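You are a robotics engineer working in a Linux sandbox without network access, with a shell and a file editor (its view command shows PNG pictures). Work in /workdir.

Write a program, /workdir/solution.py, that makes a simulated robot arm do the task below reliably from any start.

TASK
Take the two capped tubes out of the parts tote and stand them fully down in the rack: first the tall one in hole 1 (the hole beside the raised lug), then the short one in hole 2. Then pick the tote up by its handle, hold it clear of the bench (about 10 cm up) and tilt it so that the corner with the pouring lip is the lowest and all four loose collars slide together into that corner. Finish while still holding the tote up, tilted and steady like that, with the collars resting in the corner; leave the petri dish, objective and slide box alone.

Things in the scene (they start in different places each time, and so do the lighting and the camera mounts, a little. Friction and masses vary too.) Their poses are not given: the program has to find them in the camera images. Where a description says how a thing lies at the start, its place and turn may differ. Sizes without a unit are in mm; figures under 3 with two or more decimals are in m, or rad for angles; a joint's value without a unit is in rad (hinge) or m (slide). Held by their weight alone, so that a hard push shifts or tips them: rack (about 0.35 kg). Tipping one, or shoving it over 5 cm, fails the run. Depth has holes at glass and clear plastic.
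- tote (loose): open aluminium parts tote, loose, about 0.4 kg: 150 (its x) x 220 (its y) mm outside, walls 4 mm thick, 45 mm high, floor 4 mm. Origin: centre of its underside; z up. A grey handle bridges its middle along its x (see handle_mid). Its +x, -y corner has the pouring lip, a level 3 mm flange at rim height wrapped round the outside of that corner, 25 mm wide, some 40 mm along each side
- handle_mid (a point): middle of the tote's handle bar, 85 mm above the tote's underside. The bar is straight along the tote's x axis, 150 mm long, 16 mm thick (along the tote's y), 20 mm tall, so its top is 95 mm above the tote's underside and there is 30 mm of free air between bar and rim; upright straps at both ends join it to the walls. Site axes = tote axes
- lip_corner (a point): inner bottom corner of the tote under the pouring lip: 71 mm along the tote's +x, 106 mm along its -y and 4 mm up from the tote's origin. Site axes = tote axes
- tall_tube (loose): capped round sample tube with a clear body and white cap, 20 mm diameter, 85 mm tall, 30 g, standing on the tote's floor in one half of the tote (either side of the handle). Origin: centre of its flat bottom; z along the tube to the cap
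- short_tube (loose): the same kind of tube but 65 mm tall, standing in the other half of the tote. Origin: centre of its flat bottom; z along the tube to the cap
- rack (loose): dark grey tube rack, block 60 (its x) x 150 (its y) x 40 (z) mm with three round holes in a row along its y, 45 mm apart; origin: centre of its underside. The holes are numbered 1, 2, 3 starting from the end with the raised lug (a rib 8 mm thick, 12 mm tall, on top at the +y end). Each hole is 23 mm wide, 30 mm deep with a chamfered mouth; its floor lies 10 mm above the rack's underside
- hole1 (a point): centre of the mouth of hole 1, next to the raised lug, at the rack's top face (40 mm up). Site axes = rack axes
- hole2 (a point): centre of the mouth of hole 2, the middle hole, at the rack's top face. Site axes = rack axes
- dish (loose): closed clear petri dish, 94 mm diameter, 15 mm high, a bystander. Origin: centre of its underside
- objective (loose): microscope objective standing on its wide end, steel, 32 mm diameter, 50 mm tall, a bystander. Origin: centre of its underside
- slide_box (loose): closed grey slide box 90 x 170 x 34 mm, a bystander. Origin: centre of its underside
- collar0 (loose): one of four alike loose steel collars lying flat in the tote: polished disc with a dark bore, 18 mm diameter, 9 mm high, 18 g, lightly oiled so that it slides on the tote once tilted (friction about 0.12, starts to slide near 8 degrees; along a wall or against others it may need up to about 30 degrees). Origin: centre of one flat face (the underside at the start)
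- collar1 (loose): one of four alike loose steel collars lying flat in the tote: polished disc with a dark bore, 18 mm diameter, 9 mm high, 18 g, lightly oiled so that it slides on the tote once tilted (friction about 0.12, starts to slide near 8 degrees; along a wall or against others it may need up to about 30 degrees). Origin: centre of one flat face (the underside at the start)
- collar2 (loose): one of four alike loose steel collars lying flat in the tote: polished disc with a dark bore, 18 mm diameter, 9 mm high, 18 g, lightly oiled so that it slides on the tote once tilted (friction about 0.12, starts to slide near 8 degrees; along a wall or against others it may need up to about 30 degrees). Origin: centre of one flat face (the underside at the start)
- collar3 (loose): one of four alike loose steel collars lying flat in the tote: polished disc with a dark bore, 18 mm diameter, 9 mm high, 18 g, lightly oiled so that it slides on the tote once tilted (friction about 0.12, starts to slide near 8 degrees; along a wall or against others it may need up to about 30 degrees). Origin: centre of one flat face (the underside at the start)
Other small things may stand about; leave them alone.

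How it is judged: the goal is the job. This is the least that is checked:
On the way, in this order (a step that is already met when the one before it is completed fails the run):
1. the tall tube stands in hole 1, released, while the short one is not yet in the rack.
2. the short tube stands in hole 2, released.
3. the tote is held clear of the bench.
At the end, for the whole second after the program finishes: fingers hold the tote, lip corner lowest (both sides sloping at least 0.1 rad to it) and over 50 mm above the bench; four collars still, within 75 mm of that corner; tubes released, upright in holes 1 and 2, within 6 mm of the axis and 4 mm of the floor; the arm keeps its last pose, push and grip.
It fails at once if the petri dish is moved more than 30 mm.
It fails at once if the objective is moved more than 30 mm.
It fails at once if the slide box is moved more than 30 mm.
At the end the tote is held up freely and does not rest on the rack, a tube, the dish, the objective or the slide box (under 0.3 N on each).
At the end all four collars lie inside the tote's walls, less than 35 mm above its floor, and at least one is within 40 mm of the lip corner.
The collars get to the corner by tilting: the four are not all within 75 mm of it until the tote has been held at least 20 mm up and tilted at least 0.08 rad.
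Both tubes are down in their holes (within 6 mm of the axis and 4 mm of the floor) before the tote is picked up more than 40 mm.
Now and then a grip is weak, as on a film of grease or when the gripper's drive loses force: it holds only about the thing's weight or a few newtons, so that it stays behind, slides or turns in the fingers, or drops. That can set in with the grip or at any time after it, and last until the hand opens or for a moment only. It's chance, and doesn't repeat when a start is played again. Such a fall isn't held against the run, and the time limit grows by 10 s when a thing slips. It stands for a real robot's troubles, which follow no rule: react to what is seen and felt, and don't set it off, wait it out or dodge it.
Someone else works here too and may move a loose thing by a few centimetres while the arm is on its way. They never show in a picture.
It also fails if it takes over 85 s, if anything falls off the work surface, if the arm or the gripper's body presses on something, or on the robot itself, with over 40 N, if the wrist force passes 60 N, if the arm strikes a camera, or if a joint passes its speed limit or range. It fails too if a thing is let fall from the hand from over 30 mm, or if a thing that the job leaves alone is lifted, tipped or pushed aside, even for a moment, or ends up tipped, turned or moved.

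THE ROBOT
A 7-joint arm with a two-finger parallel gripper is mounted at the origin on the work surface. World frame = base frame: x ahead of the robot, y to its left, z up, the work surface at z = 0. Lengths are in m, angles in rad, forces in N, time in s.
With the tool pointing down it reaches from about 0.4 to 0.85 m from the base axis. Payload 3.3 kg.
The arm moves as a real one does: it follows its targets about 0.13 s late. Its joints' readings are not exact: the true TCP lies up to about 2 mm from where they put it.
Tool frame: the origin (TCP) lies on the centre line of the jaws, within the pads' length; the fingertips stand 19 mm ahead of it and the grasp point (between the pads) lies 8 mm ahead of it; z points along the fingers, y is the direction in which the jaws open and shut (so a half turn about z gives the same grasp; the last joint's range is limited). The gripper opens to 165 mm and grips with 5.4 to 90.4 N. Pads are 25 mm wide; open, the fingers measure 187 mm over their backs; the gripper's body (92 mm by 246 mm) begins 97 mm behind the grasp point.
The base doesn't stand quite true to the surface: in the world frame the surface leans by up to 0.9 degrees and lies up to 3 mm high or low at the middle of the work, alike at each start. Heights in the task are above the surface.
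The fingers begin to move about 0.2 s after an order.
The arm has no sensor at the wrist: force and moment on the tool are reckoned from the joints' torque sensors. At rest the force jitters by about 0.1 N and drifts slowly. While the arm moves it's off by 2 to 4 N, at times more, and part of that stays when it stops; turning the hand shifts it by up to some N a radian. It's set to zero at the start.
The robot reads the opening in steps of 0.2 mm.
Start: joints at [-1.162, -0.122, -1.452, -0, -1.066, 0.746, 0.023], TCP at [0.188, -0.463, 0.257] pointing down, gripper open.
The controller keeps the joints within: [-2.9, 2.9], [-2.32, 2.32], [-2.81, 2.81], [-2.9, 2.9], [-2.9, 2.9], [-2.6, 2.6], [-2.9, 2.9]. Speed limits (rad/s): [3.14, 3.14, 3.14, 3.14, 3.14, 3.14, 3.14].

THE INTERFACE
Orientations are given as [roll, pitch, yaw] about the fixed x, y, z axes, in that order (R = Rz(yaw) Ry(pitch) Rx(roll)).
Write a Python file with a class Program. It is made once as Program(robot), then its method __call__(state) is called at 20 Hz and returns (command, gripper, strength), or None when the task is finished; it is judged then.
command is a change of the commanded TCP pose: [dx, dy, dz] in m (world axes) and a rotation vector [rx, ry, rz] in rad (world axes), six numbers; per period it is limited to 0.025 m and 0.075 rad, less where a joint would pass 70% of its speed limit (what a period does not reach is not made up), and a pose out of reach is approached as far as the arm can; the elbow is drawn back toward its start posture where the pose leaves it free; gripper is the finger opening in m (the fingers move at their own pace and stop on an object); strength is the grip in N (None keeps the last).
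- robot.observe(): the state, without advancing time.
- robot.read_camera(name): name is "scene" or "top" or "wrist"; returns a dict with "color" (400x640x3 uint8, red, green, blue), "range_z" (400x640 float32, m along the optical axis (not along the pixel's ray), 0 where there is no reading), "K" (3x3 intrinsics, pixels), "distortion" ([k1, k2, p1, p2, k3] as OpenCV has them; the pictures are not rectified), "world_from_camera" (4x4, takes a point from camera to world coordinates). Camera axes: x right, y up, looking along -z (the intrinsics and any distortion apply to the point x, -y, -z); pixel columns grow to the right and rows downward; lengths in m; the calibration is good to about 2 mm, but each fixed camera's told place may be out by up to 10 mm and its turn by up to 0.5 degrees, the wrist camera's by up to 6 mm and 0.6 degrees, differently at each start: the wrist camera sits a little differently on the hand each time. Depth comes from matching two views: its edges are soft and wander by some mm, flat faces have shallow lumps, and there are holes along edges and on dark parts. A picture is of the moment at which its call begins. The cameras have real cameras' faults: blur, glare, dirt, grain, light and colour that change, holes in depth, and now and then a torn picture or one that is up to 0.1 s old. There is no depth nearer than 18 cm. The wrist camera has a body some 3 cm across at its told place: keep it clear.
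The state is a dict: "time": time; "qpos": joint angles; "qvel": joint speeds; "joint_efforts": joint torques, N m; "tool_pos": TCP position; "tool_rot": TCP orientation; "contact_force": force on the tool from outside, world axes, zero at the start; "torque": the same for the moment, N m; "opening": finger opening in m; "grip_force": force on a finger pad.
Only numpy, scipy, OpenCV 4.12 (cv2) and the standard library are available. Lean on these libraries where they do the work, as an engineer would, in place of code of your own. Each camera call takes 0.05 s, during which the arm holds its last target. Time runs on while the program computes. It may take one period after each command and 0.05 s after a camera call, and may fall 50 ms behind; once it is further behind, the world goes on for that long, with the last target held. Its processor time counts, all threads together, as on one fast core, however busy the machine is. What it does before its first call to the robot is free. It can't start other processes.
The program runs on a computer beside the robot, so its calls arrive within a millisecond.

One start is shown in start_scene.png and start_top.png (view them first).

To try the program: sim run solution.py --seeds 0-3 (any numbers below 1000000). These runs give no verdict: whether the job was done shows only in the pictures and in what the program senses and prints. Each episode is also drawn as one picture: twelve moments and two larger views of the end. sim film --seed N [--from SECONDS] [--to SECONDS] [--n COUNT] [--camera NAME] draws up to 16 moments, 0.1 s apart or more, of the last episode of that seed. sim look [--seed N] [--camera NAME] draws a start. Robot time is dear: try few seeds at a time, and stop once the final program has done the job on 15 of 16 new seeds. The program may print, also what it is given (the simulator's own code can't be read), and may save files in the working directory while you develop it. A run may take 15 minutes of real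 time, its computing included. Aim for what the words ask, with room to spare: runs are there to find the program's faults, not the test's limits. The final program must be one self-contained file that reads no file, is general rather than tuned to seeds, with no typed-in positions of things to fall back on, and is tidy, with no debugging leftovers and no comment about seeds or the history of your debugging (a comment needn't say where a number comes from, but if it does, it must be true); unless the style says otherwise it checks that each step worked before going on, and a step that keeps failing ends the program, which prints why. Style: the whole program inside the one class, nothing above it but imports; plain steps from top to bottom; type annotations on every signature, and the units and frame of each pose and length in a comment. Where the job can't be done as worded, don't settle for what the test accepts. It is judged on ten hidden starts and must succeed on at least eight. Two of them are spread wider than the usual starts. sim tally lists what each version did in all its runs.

View /workdir/start_scene.png

View /workdir/start_top.png

```bash
cd /workdir; ls -la; sim --help; sim run --help; sim look --help; sim film --help; nproc; python3 -c "import matplotlib; print(matplotlib.__version__)"; python3 --version
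```

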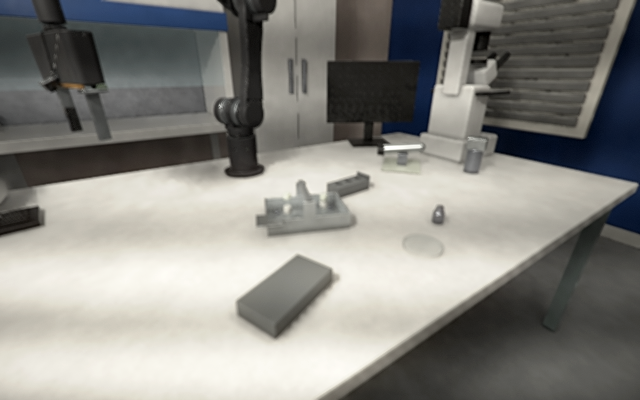

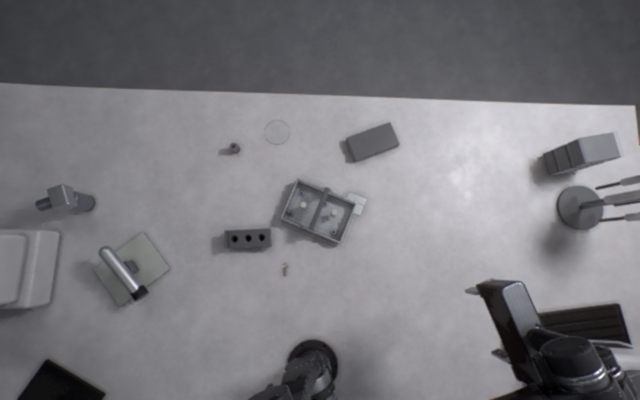

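```text
total 520
drwxr-xr-x  3 agent agent   4096 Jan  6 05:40 .
drwxr-xr-x 23 root  root    4096 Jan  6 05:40 ..
drwxr-xr-x  2 agent agent   4096 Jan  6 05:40 pics
-rw-r--r--  1 agent agent 273561 Jan  1  1970 start_scene.png
-rw-r--r--  1 agent agent 243334 Jan  1  1970 start_top.png
usage: sim [-h] {run,look,film,tally} ...

positional arguments:
  {run,look,film,tally}

options:
  -h, --help            show this help message and exit
usage: sim run [-h] [--seeds SEEDS] [--film] program

positional arguments:
  program

options:
  -h, --help     show this help message and exit
  --seeds SEEDS
  --film
usage: sim look [-h] [--seed SEED] [--camera CAMERA]

options:
  -h, --help       show this help message and exit
  --seed SEED
  --camera CAMERA
usage: sim film [-h] [--seed SEED] [--from START] [--to STOP] [--n N]
                [--camera CAMERA]

options:
  -h, --help       show this help message and exit
  --seed SEED
  --from START
  --to STOP
  --n N
  --camera CAMERA
4
Python 3.13.15
Traceback (most recent call last):
  File "<string>", line 1, in <module>
    import matplotlib; print(matplotlib.__version__)
    ^^^^^^^^^^^^^^^^^
ModuleNotFoundError: No module named 'matplotlib'
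```

```bash
cd /workdir; for s in 1 2 3 4 5 6; do sim look --seed $s --camera top; done; sim look --seed 1 --camera wrist; ls pics; python3 -c "import cv2, scipy; print(cv2.__version__, scipy.__version__)"; sim tally
```

```text
picture: /workdir/pics/look_1.png
picture: /workdir/pics/look_2.png
picture: /workdir/pics/look_3.png
picture: /workdir/pics/look_4.png
picture: /workdir/pics/look_5.png
picture: /workdir/pics/look_6.png
picture: /workdir/pics/look_7.png
look_1.png
look_2.png
look_3.png
look_4.png
look_5.png
look_6.png
look_7.png
4.12.0 1.16.1
no runs yet
```

```bash
cd /workdir; python3 -c "
import cv2,numpy as np
im=[cv2.imread(f'pics/look_{i}.png') for i in range(1,7)]
print(im[0].shape)
cv2.imwrite('m.png',np.vstack([np.hstack(im[i:i+2]) for i in (0,2,4)]))"
```

View /workdir/m.png

View /workdir/pics/look_7.png

```text
(400, 640, 3)
```

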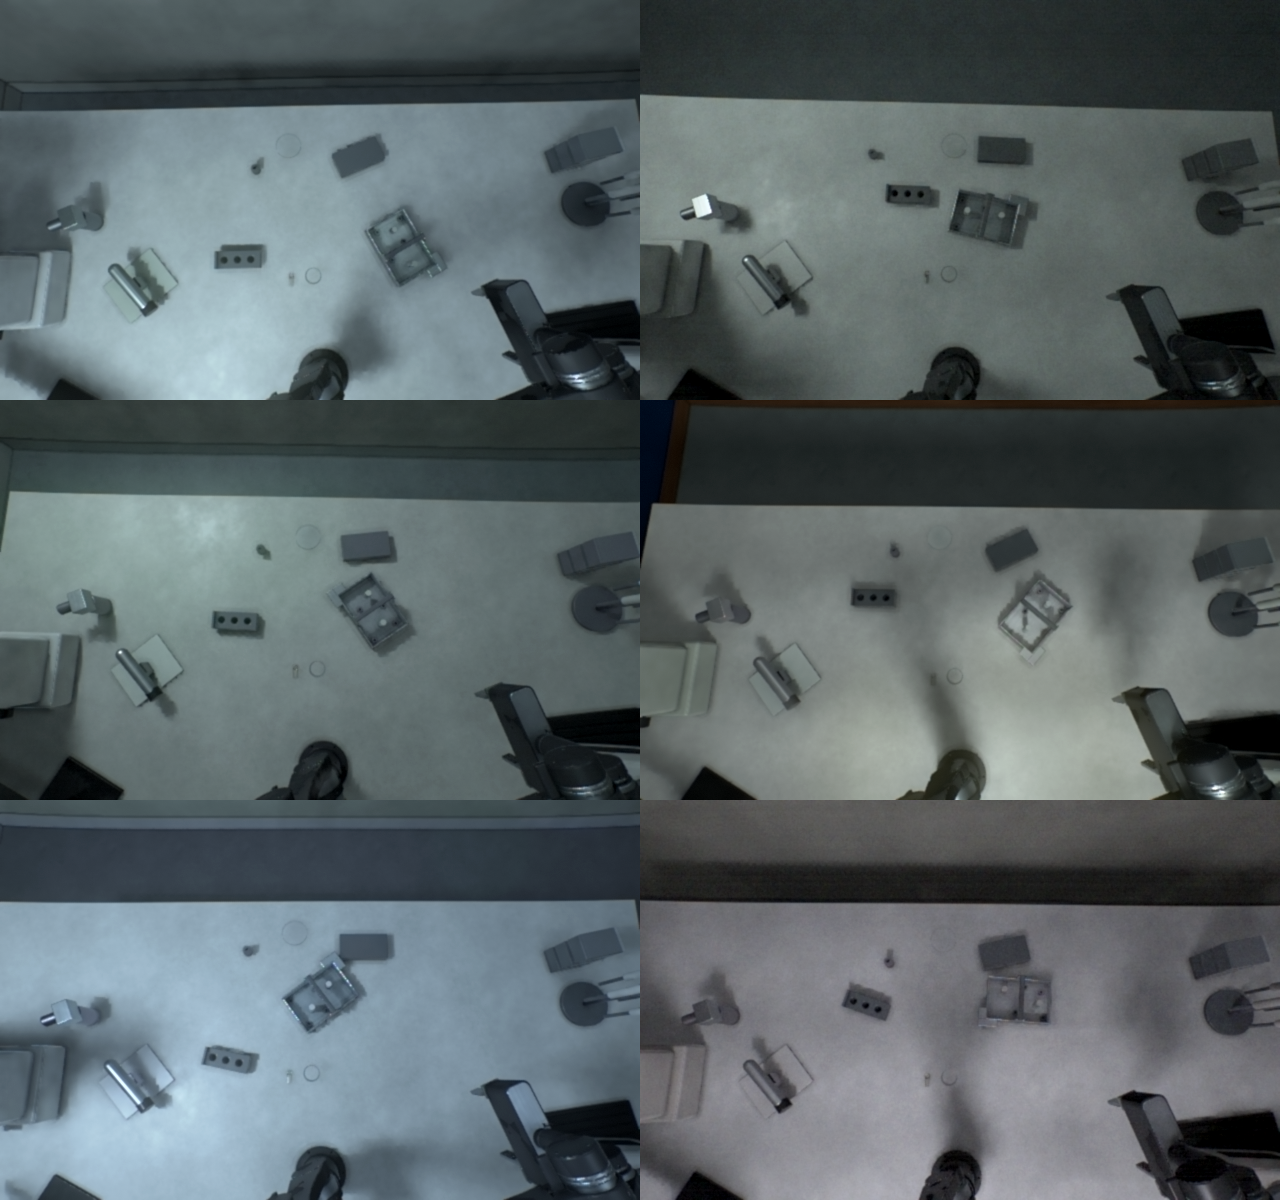

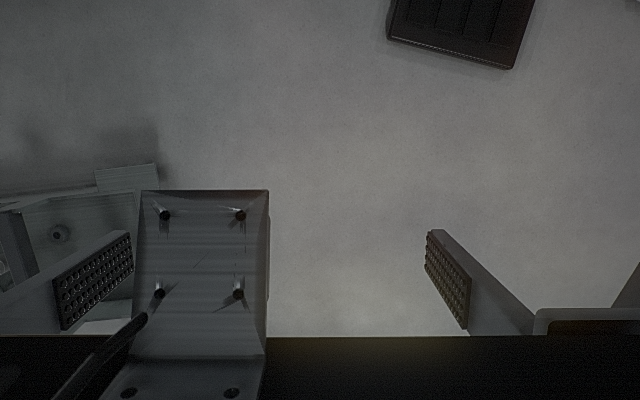

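```bash
cd /workdir; mkdir -p data; cat > probe.py <<'E'
import numpy as np, pickle, time
from scipy.spatial.transform import Rotation as Ro
class Program:
    def __init__(s, robot):
        s.r=robot; s.log=[]; s.pics=[]; s.g=s.run(); s.st=None; s.grip=0.165
    def __call__(s, st):
        s.st=st; s.log.append(st)
        return next(s.g,None)
    def snap(s,n):
        c=s.r.read_camera(n); s.pics.append((n,c,s.r.observe()))
    def move(s,p,R,v=0.3,w=1.0):
        p=np.array(p); p0=s.p; R0=s.R; rv=(R*R0.inv()).as_rotvec()
        n=int(max(np.linalg.norm(p-p0)/v,np.linalg.norm(rv)/w)*1.5/0.05)+1
        for i in range(1,n+1):
            u=i/n; u=u*u*(3-2*u)
            q=p0+u*(p-p0); Q=Ro.from_rotvec(rv*u)*R0
            c=np.r_[q-s.p,(Q*s.R.inv()).as_rotvec()]; s.p=q; s.R=Q
            yield c,s.grip,None
        for i in range(10): yield np.zeros(6),s.grip,None
        print(s.st['time'],s.st['tool_pos']-p,(Ro.from_euler('xyz',s.st['tool_rot'])*R.inv()).as_rotvec(),np.round(s.st['qpos'],2),s.st['contact_force'])
    def run(s):
        print(s.st)
        s.p=np.array(s.st['tool_pos']); s.R=Ro.from_euler('xyz',s.st['tool_rot'])
        for n in ['top','top','top','scene','wrist']: s.snap(n)
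        D=lambda y: Ro.from_euler('xyz',[np.pi,0,y])
        y0=s.st['tool_rot'][2]
        for p,y in [([0.5,-0.15,0.3],y0),([0.55,-0.1,0.2],y0+0.8),([0.55,0.1,0.2],y0+1.6),([0.55,0.2,0.16],y0+2.4),([0.55,0.,0.2],y0+.8)]:
            yield from s.move(p,D(y))
            s.snap('wrist');s.snap('wrist');s.snap('top')
        for g in (0.05,0.02,0.0):
            s.grip=g
            for i in range(30): yield np.zeros(6),s.grip,None
            s.snap('wrist')
        s.snap('scene')
        pickle.dump((s.log,s.pics),open(f'data/probe_{int(time.time()*1000)}.pk','wb'))
E
sim run probe.py --seeds 0; ls data
```

```text
seed 0: ran (17.85 s, 0.05 s of it while the program computed)
  peaks (forces smoothed over 0.04 s; joint_speed as a share of its limit): {'wrist_N': 2.41, 'joint_speed': 0.27}
  printed:
    {'time': 0.0, 'qpos': array([-1.1600637 , -0.12012511, -1.45444192,  0.00175204, -1.06712041,
            0.74378222,  0.02340979]), 'qvel': array([-1.35073565e-03,  3.85869265e-04, -1.55572762e-03,  1.33206297e-04,
           -5.17030948e-04,  1.87681998e-03, -1.60687675e-05]), 'joint_efforts': array([-2.47803050e-01, -2.25476540e+01,  2.65614684e+01, -1.21747112e+00,
            2.47376121e+00,  1.10985094e-01,  1.38312801e-02]), 'tool_pos': array([ 0.18945734, -0.46206718,  0.25489487]), 'tool_rot': array([ 3.13997472, -0.00366531,  1.95853569]), 'contact_force': array([0., 0., 0.]), 'torque': array([-0.00252992, -0.00163645, -0.00380541]), 'grip_force': 0.0, 'opening': 0.16528299999999999}
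    3.0 [-0.00146097 -0.00133833  0.0025835 ] [-0.00420265  0.00030663 -0.00210844] [-0.27 -0.06 -1.31 -0.   -1.06  0.83  0.92] [-0.5456454  -0.09747328 -1.11246603]
    4.85 [-0.00123477 -0.0013591   0.0028378 ] [-0.00315457 -0.00304676 -0.00179315] [-0.16  0.02 -1.43 -0.   -0.99  0.7   0.22] [-6.60646649 -1.50027725  0.15540792]
    6.75 [-0.00151392 -0.00063664  0.00248596] [ 0.00039188 -0.00379935 -0.00083946] [ 0.2   0.01 -1.43 -0.   -0.99  0.7  -0.22] [-9.55560466 -5.55032513 -0.51188084]
    8.6 [-0.001122   -0.00160894  0.00275502] [ 0.00269296 -0.00300414 -0.00225609] [ 0.37  0.09 -1.44  0.   -0.94  0.67 -0.85] [ -8.35698795 -12.52720186   0.47899039]
    11.65 [-0.00128298 -0.00124317  0.00252674] [-0.00272877 -0.00286473 -0.00268863] [ 0.02 -0.01 -1.45 -0.   -0.99  0.7   0.41] [-6.93582966  0.00922429 -1.56021299]
seed 0 drawn, picture: /workdir/pics/film_1_0.png
1 run
probe_1799214086302.pk
```

```bash
cd /workdir; cat > v.py <<'E'
import pickle,glob,cv2,numpy as np
from scipy.spatial.transform import Rotation as Ro
np.set_printoptions(precision=4,suppress=True,linewidth=150)
log,pics=pickle.load(open(sorted(glob.glob('data/probe*'))[0],'rb'))
rows=[]
for n,c,st in pics:
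    T=np.eye(4);T[:3,:3]=Ro.from_euler('xyz',st['tool_rot']).as_matrix();T[:3,3]=st['tool_pos']
    print(n,st['time'],st['opening'],c['K'].ravel()[[0,4,2,5]],c['distortion'],c['world_from_camera'][:3,3])
    if n=='wrist': print((np.linalg.inv(T)@c['world_from_camera'])[:3].ravel())
def show(i,lo,hi):
    n,c,st=pics[i]
    d=c['range_z'];v,u=np.mgrid[:400,:640]
    xy=cv2.undistortPoints(np.c_[u.ravel(),v.ravel()].astype(np.float32)[:,None],c['K'],np.array(c['distortion'])).reshape(400,640,2)
    P=np.dstack([xy[...,0]*d,-xy[...,1]*d,-d])@c['world_from_camera'][:3,:3].T+c['world_from_camera'][:3,3]
    h=cv2.applyColorMap(np.clip((P[...,2]-lo)/(hi-lo)*255,0,255).astype(np.uint8),cv2.COLORMAP_TURBO);h[d==0]=0
    return np.hstack([c['color'][...,::-1],h])
cv2.imwrite('m.png',np.vstack([show(i,-.02,.11) for i in (0,3,5,8)]))
cv2.imwrite('m2.png',np.vstack([show(i,-.02,.11) for i in (11,14,17,21)]))
for s in log[::8]: print(round(s['time'],2),s['contact_force'],s['torque'],s['opening'],s['grip_force'])
E
python3 v.py
```

View /workdir/m.png

View /workdir/m2.png

View /workdir/pics/film_1_0.png

```text
top 0.05 0.16528299999999999 [355.3556 355.3556 319.5    199.5   ] [-0.05  0.06  0.    0.    0.  ] [ 0.3588 -0.0065  1.2245]
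top 0.1 0.16528299999999999 [355.3556 355.3556 319.5    199.5   ] [-0.05  0.06  0.    0.    0.  ] [ 0.3588 -0.0065  1.2245]
top 0.15 0.16528299999999999 [355.3556 355.3556 319.5    199.5   ] [-0.05  0.06  0.    0.    0.  ] [ 0.3588 -0.0065  1.2245]
scene 0.2 0.16528299999999999 [291.7278 291.7278 318.5    200.0944] [0. 0. 0. 0. 0.] [ 1.12   -0.3733  0.3973]
wrist 0.25 0.16528299999999999 [391.36 390.91 322.73 199.64] [-0.0546  0.0603  0.0001  0.0009 -0.0196] [ 0.1993 -0.5423  0.445 ]
[-0.0008 -0.9717 -0.2363 -0.0773 -1.      0.0007  0.0007 -0.021  -0.0005  0.2363 -0.9717 -0.1905]
wrist 3.05 0.16508599999999998 [391.36 390.91 322.73 199.64] [-0.0546  0.0603  0.0001  0.0009 -0.0196] [ 0.5082 -0.2301  0.4934]
[-0.0008 -0.9717 -0.2363 -0.0773 -1.      0.0007  0.0007 -0.021  -0.0005  0.2363 -0.9717 -0.1904]
wrist 3.1 0.16508599999999998 [391.36 390.91 322.73 199.64] [-0.0546  0.0603  0.0001  0.0009 -0.0196] [ 0.5082 -0.2301  0.4934]
[-0.0008 -0.9717 -0.2363 -0.0773 -1.      0.0007  0.0007 -0.021  -0.0005  0.2363 -0.9717 -0.1905]
top 3.15 0.16508599999999998 [355.3556 355.3556 319.5    199.5   ] [-0.05  0.06  0.    0.    0.  ] [ 0.3588 -0.0065  1.2245]
wrist 4.9 0.16508599999999998 [391.36 390.91 322.73 199.64] [-0.0546  0.0603  0.0001  0.0009 -0.0196] [ 0.612  -0.1492  0.3937]
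[-0.0008 -0.9717 -0.2363 -0.0773 -1.      0.0007  0.0006 -0.021  -0.0005  0.2363 -0.9717 -0.1905]
wrist 4.95 0.16508599999999998 [391.36 390.91 322.73 199.64] [-0.0546  0.0603  0.0001  0.0009 -0.0196] [ 0.612  -0.1492  0.3936]
[-0.0008 -0.9717 -0.2362 -0.0773 -1.      0.0006  0.0007 -0.021  -0.0005  0.2362 -0.9717 -0.1905]
top 5.0 0.16508599999999998 [355.3556 355.3556 319.5    199.5   ] [-0.05  0.06  0.    0.    0.  ] [ 0.3588 -0.0065  1.2245]
wrist 6.8 0.16508599999999998 [391.36 390.91 322.73 199.64] [-0.0546  0.0603  0.0001  0.0009 -0.0196] [0.627  0.1113 0.3933]
[-0.0009 -0.9717 -0.2363 -0.0773 -1.      0.0008  0.0005 -0.0209 -0.0003  0.2363 -0.9717 -0.1904]
wrist 6.85 0.16508599999999998 [391.36 390.91 322.73 199.64] [-0.0546  0.0603  0.0001  0.0009 -0.0196] [0.627  0.1113 0.3933]
[-0.0008 -0.9717 -0.2363 -0.0773 -1.      0.0007  0.0006 -0.021  -0.0004  0.2363 -0.9717 -0.1904]
top 6.9 0.16508599999999998 [355.3556 355.3556 319.5    199.5   ] [-0.05  0.06  0.    0.    0.  ] [ 0.3588 -0.0065  1.2245]
wrist 8.65 0.16508599999999998 [391.36 390.91 322.73 199.64] [-0.0546  0.0603  0.0001  0.0009 -0.0196] [0.5949 0.263  0.3535]
[-0.001  -0.9717 -0.2364 -0.0774 -1.      0.0008  0.0006 -0.0209 -0.0004  0.2364 -0.9717 -0.1904]
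wrist 8.7 0.16508599999999998 [391.36 390.91 322.73 199.64] [-0.0546  0.0603  0.0001  0.0009 -0.0196] [0.5949 0.263  0.3535]
[-0.0009 -0.9717 -0.2363 -0.0774 -1.      0.0008  0.0007 -0.0209 -0.0005  0.2363 -0.9717 -0.1905]
top 8.75 0.16508599999999998 [355.3556 355.3556 319.5    199.5   ] [-0.05  0.06  0.    0.    0.  ] [ 0.3588 -0.0065  1.2245]
wrist 11.7 0.16508599999999998 [391.36 390.91 322.73 199.64] [-0.0546  0.0603  0.0001  0.0009 -0.0196] [ 0.6119 -0.0493  0.3933]
[-0.0008 -0.9717 -0.2362 -0.0773 -1.      0.0007  0.0006 -0.021  -0.0004  0.2362 -0.9717 -0.1905]
wrist 11.75 0.16508599999999998 [391.36 390.91 322.73 199.64] [-0.0546  0.0603  0.0001  0.0009 -0.0196] [ 0.6119 -0.0493  0.3933]
[-0.0008 -0.9717 -0.2363 -0.0773 -1.      0.0007  0.0006 -0.021  -0.0004  0.2363 -0.9717 -0.1905]
top 11.8 0.16508599999999998 [355.3556 355.3556 319.5    199.5   ] [-0.05  0.06  0.    0.    0.  ] [ 0.3588 -0.0065  1.2245]
wrist 13.35 0.050038 [391.36 390.91 322.73 199.64] [-0.0546  0.0603  0.0001  0.0009 -0.0196] [ 0.6119 -0.0493  0.3934]
[-0.0008 -0.9717 -0.2363 -0.0773 -1.      0.0007  0.0006 -0.021  -0.0004  0.2363 -0.9717 -0.1904]
wrist 14.9 0.020094 [391.36 390.91 322.73 199.64] [-0.0546  0.0603  0.0001  0.0009 -0.0196] [ 0.6119 -0.0491  0.3934]
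[-0.0008 -0.9717 -0.2363 -0.0773 -1.      0.0007  0.0007 -0.021  -0.0005  0.2363 -0.9717 -0.1905]
wrist 16.45 0.000394 [391.36 390.91 322.73 199.64] [-0.0546  0.0603  0.0001  0.0009 -0.0196] [ 0.6119 -0.0491  0.3934]
[-0.0007 -0.9717 -0.2362 -0.0773 -1.      0.0006  0.0006 -0.021  -0.0004  0.2362 -0.9717 -0.1905]
scene 16.5 0.000394 [291.7278 291.7278 318.5    200.0944] [0. 0. 0. 0. 0.] [ 1.12   -0.3733  0.3973]
0.0 [0. 0. 0.] [-0.0025 -0.0016 -0.0038] 0.16528299999999999 0.0
0.65 [-1.3474 -0.3594  0.2655] [-0.0302  0.1978 -0.007 ] 0.16508599999999998 0.0
1.05 [-0.9679 -0.5948 -1.605 ] [-0.0582  0.0621  0.0165] 0.16508599999999998 0.0
1.45 [-1.1884 -0.7667 -1.8989] [-0.0925  0.1205  0.0286] 0.16508599999999998 0.0
1.85 [-0.262  -0.5526 -0.7333] [-0.1145  0.0306  0.0384] 0.16508599999999998 0.0
2.25 [-1.3554  0.139  -0.3255] [-0.0123  0.2409  0.0202] 0.16508599999999998 0.0
2.65 [-0.0549 -0.0221 -0.9647] [ 0.0042 -0.0225  0.0088] 0.16508599999999998 0.0
3.2 [-0.3057 -0.141  -1.2425] [ 0.0054 -0.0254  0.0086] 0.16508599999999998 0.0
3.6 [-2.7405 -1.3706 -0.7058] [-0.2004  0.4013  0.0191] 0.16508599999999998 0.0
4.0 [-4.9223  0.6984 -0.3376] [ 0.14    0.8256 -0.1613] 0.16508599999999998 0.0
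4.4 [-6.4856 -1.0835 -1.2012] [-0.1712  1.1022 -0.2056] 0.16508599999999998 0.0
4.8 [-6.767  -1.2298  0.148 ] [-0.2188  1.1768 -0.2219] 0.16508599999999998 0.0
5.35 [-6.5834 -3.1774  0.3404] [-0.49    1.1317 -0.2141] 0.16508599999999998 0.0
5.75 [-7.9407 -3.1947 -0.5674] [-0.504   1.344  -0.3351] 0.16508599999999998 0.0
6.15 [-8.4079 -4.1454 -0.0767] [-0.771   1.4392 -0.4043] 0.16508599999999998 0.0
6.55 [-9.5114 -6.4827 -0.3584] [-1.092   1.6255 -0.4995] 0.16508599999999998 0.0
7.1 [-10.4503  -5.174   -0.22  ] [-0.87    1.7817 -0.5454] 0.16508599999999998 0.0
7.5 [-8.4995 -7.9277  0.4562] [-1.3541  1.4442 -0.5377] 0.16508599999999998 0.0
7.9 [ -7.7742 -10.5158  -0.3198] [-1.818   1.3308 -0.6237] 0.16508599999999998 0.0
8.3 [ -8.5921 -12.3246   0.5303] [-2.1413  1.4479 -0.7367] 0.16508599999999998 0.0
8.85 [ -8.2959 -11.8419   0.3413] [-2.0473  1.3908 -0.6974] 0.16508599999999998 0.0
9.25 [-8.1107 -9.8494 -0.4204] [-1.7028  1.3941 -0.6172] 0.16508599999999998 0.0
9.65 [-9.8108 -8.9502 -0.4595] [-1.5187  1.7003 -0.6239] 0.16508599999999998 0.0
10.05 [-9.2045 -3.7706 -0.167 ] [-0.6518  1.5665 -0.4656] 0.16508599999999998 0.0
10.45 [-8.312  -1.252  -0.9465] [-0.177   1.4038 -0.3757] 0.16508599999999998 0.0
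10.85 [-7.1698 -0.1453 -0.524 ] [ 0.0414  1.1982 -0.3087] 0.16508599999999998 0.0
11.25 [-7.076  -0.6743 -1.3755] [-0.0295  1.1666 -0.2498] 0.16508599999999998 0.0
11.65 [-6.9358  0.0092 -1.5602] [ 0.0541  1.1339 -0.2578] 0.16508599999999998 0.0
12.2 [-6.2635 -0.1544 -1.8612] [ 0.0386  1.0239 -0.228 ] 0.123322 0.0
12.6 [-6.1463  0.0577 -1.6804] [ 0.0886  1.0225 -0.2325] 0.050432 0.0
13.0 [-6.1057  0.0503 -1.6472] [ 0.0759  0.996  -0.2392] 0.050038 0.0
13.45 [-6.3049  0.0131 -1.5588] [ 0.0774  1.0314 -0.2403] 0.050038 0.0
13.85 [-6.1053 -0.4302 -1.6258] [-0.0029  0.9963 -0.2281] 0.020291 0.0
14.25 [-6.2874 -0.3561 -1.354 ] [ 0.0047  1.0245 -0.2281] 0.020094 0.0
14.65 [-6.3562 -0.6811 -1.4838] [-0.0434  1.0431 -0.2156] 0.020094 0.0
15.1 [-6.3548 -0.6542 -1.3482] [-0.0549  1.0608 -0.2247] 0.020094 0.0
15.5 [-6.5185 -0.9079 -1.3826] [-0.0821  1.089  -0.2172] 0.000394 0.0
15.9 [-6.4326 -0.8102 -1.445 ] [-0.0781  1.0559 -0.2206] 0.000394 0.0
16.3 [-6.45   -0.7953 -1.4509] [-0.0717  1.0702 -0.2195] 0.000394 0.0
```

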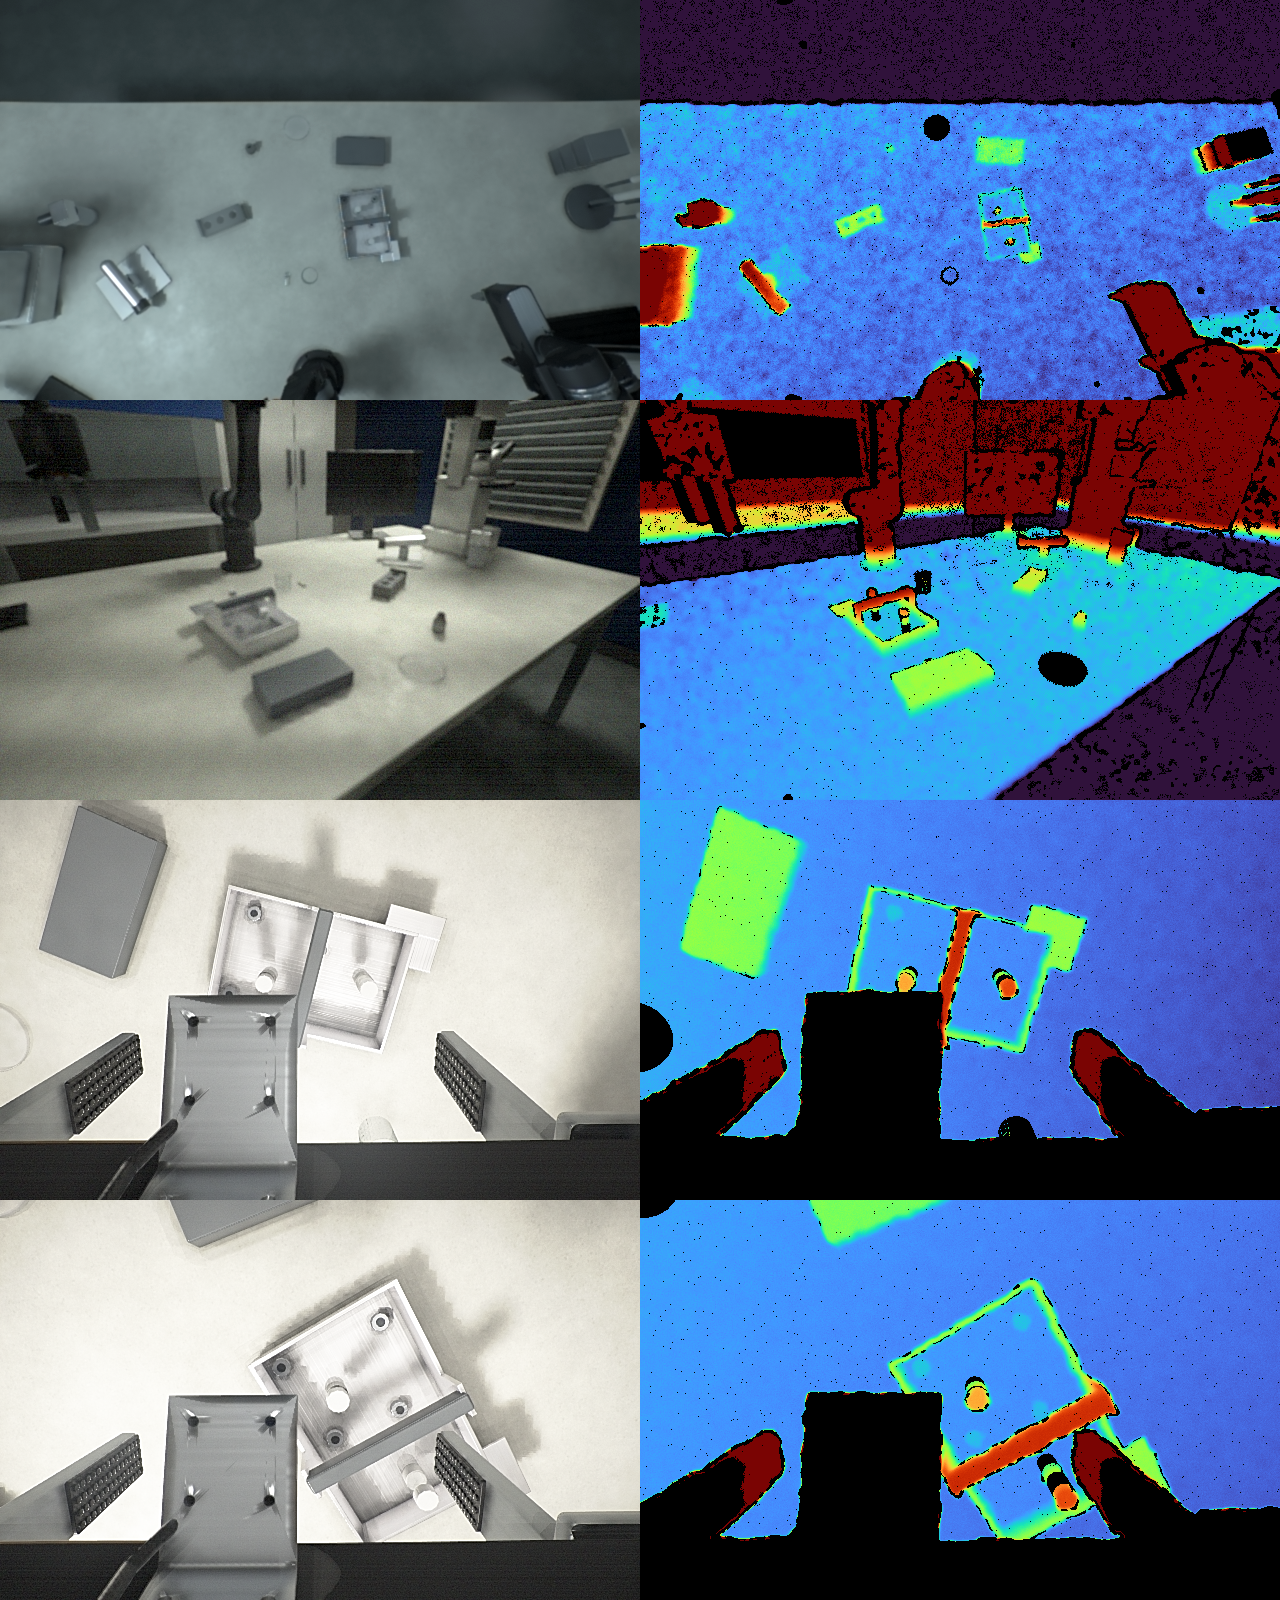

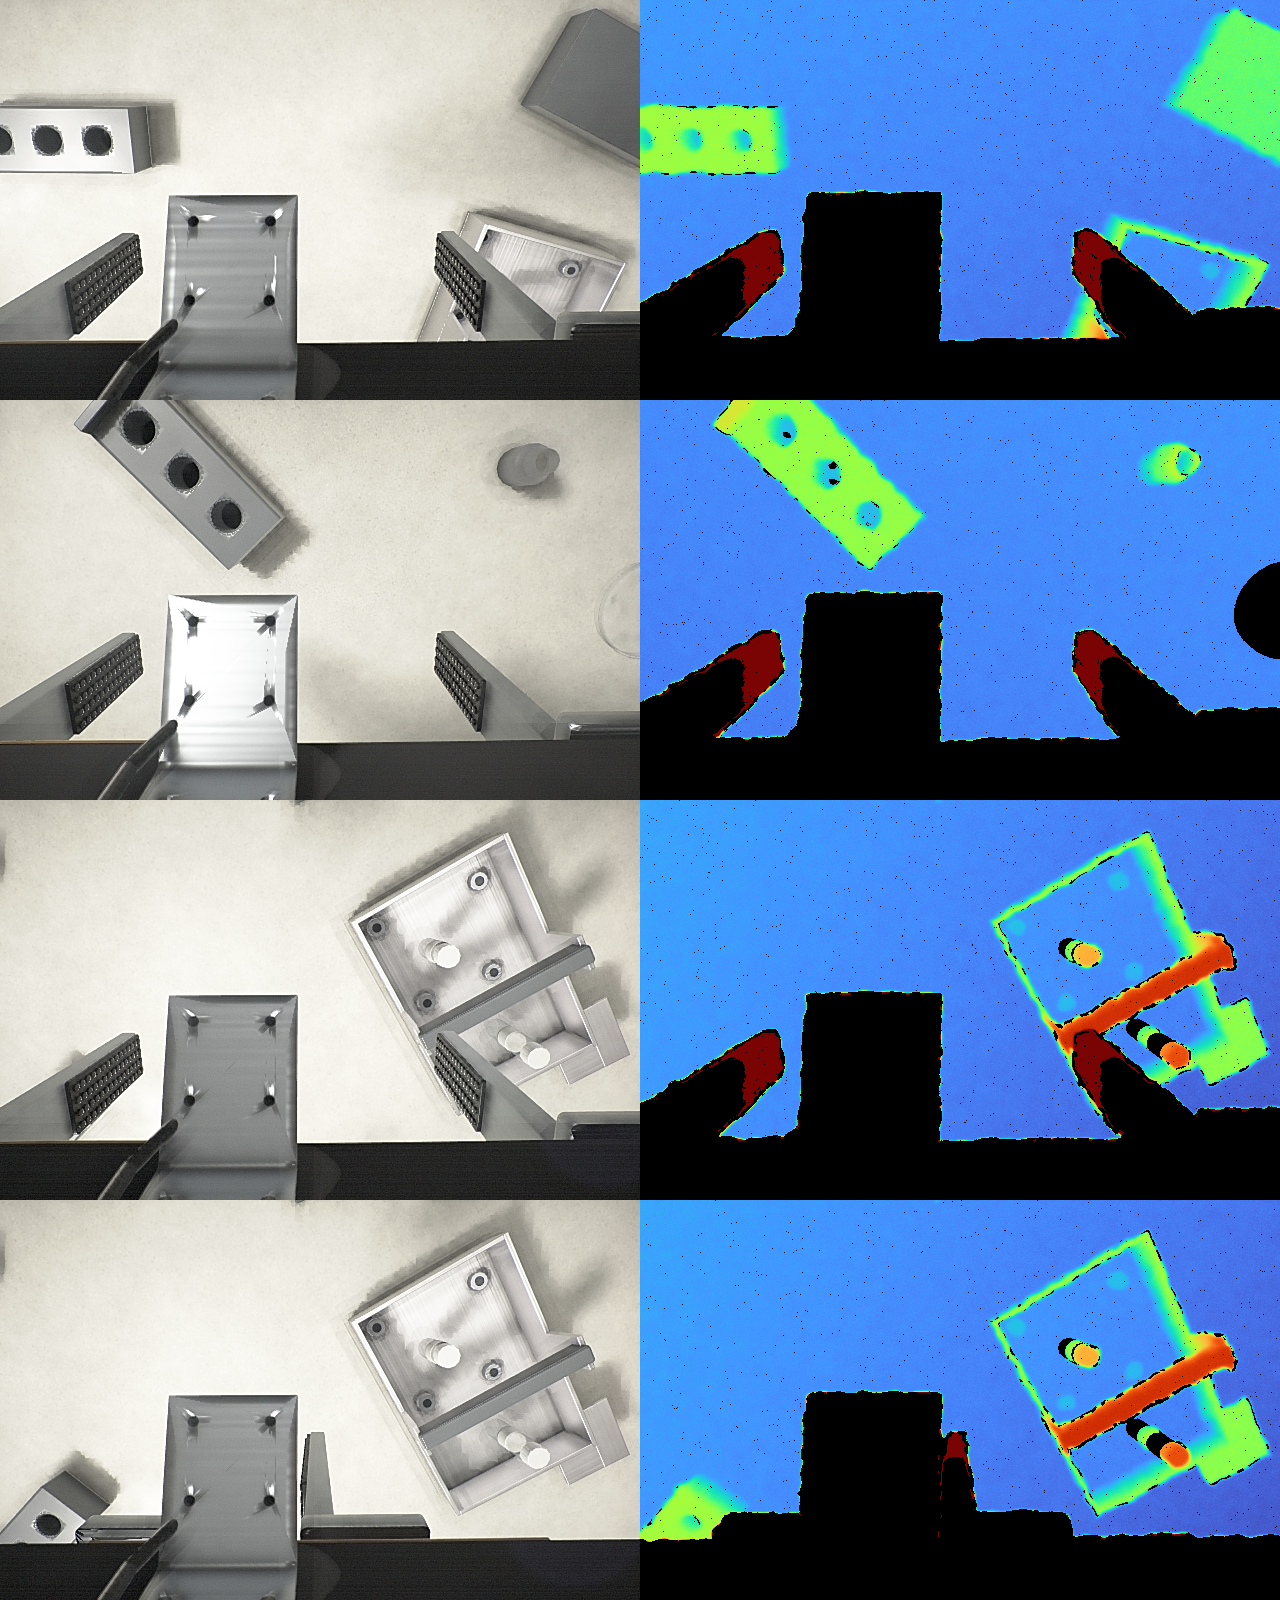

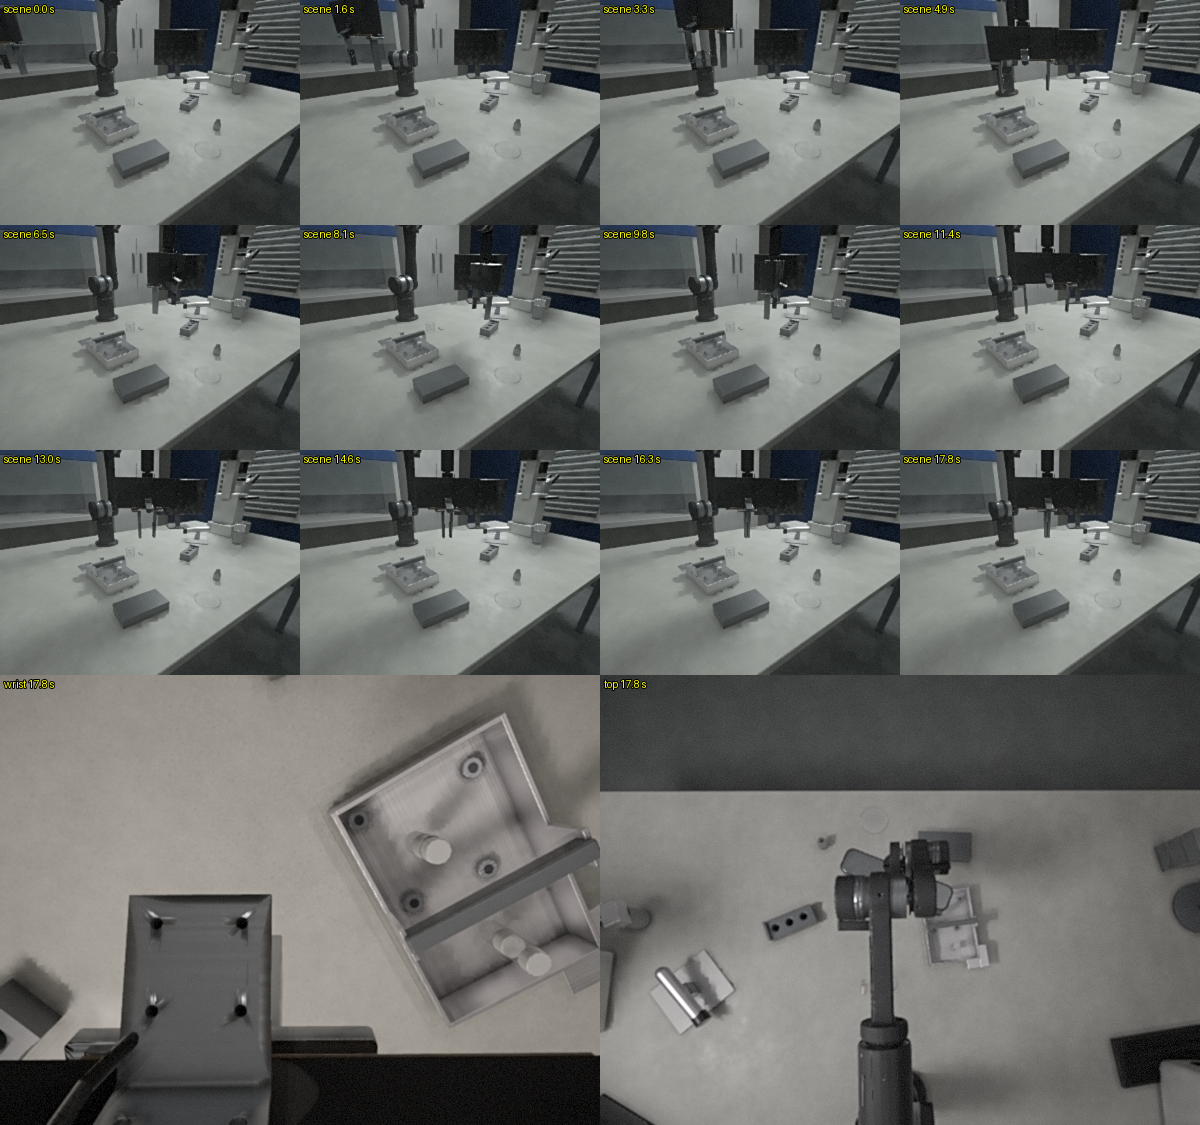

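```bash
cd /workdir; cat >> v.py <<'E'
def z(i,u,v,r=60):
    a=show(i,-.01,.1); return cv2.resize(np.vstack([a[max(0,v-r):v+r,u-r:u+r],a[max(0,v-r):v+r,640+u-r:640+u+r]]),(400,800),interpolation=cv2.INTER_CUBIC)
cv2.imwrite('m.png',np.hstack([z(14,200,90),z(15,200,90),z(17,440,155,40),z(18,440,155,40)]))
for i in (5,8,11,14,17):
    n,c,st=pics[i]
    d=c['range_z'];v,u=np.mgrid[:400,:640]
    xy=cv2.undistortPoints(np.c_[u.ravel(),v.ravel()].astype(np.float32)[:,None],c['K'],np.array(c['distortion'])).reshape(400,640,2)
    P=np.dstack([xy[...,0]*d,-xy[...,1]*d,-d])@c['world_from_camera'][:3,:3].T+c['world_from_camera'][:3,3]
    Q=P[(d>0)&(abs(P[...,2])<.02)]
    for k in range(5):
        A=np.c_[Q[:,:2]-[.55,0],np.ones(len(Q))];p=np.linalg.lstsq(A,Q[:,2],rcond=None)[0];r=Q[:,2]-A@p;Q=Q[abs(r)<3*r.std()]
    print(p,r.std(),st['tool_rot'][2])
E
python3 v.py | tail -5
```

View /workdir/m.png

```text
[0.022  0.0075 0.0031] 0.001314545909860769 1.9564168362386194
[0.0135 0.0122 0.0032] 0.0013746664898413483 2.756776349360283
[0.0098 0.0114 0.0008] 0.0008551424572862845 -2.7255484486865
[0.0059 0.0069 0.0009] 0.0007916383127412644 -1.927018947881043
[0.015  0.0105 0.0022] 0.001402874558085588 2.7558261017780117
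```

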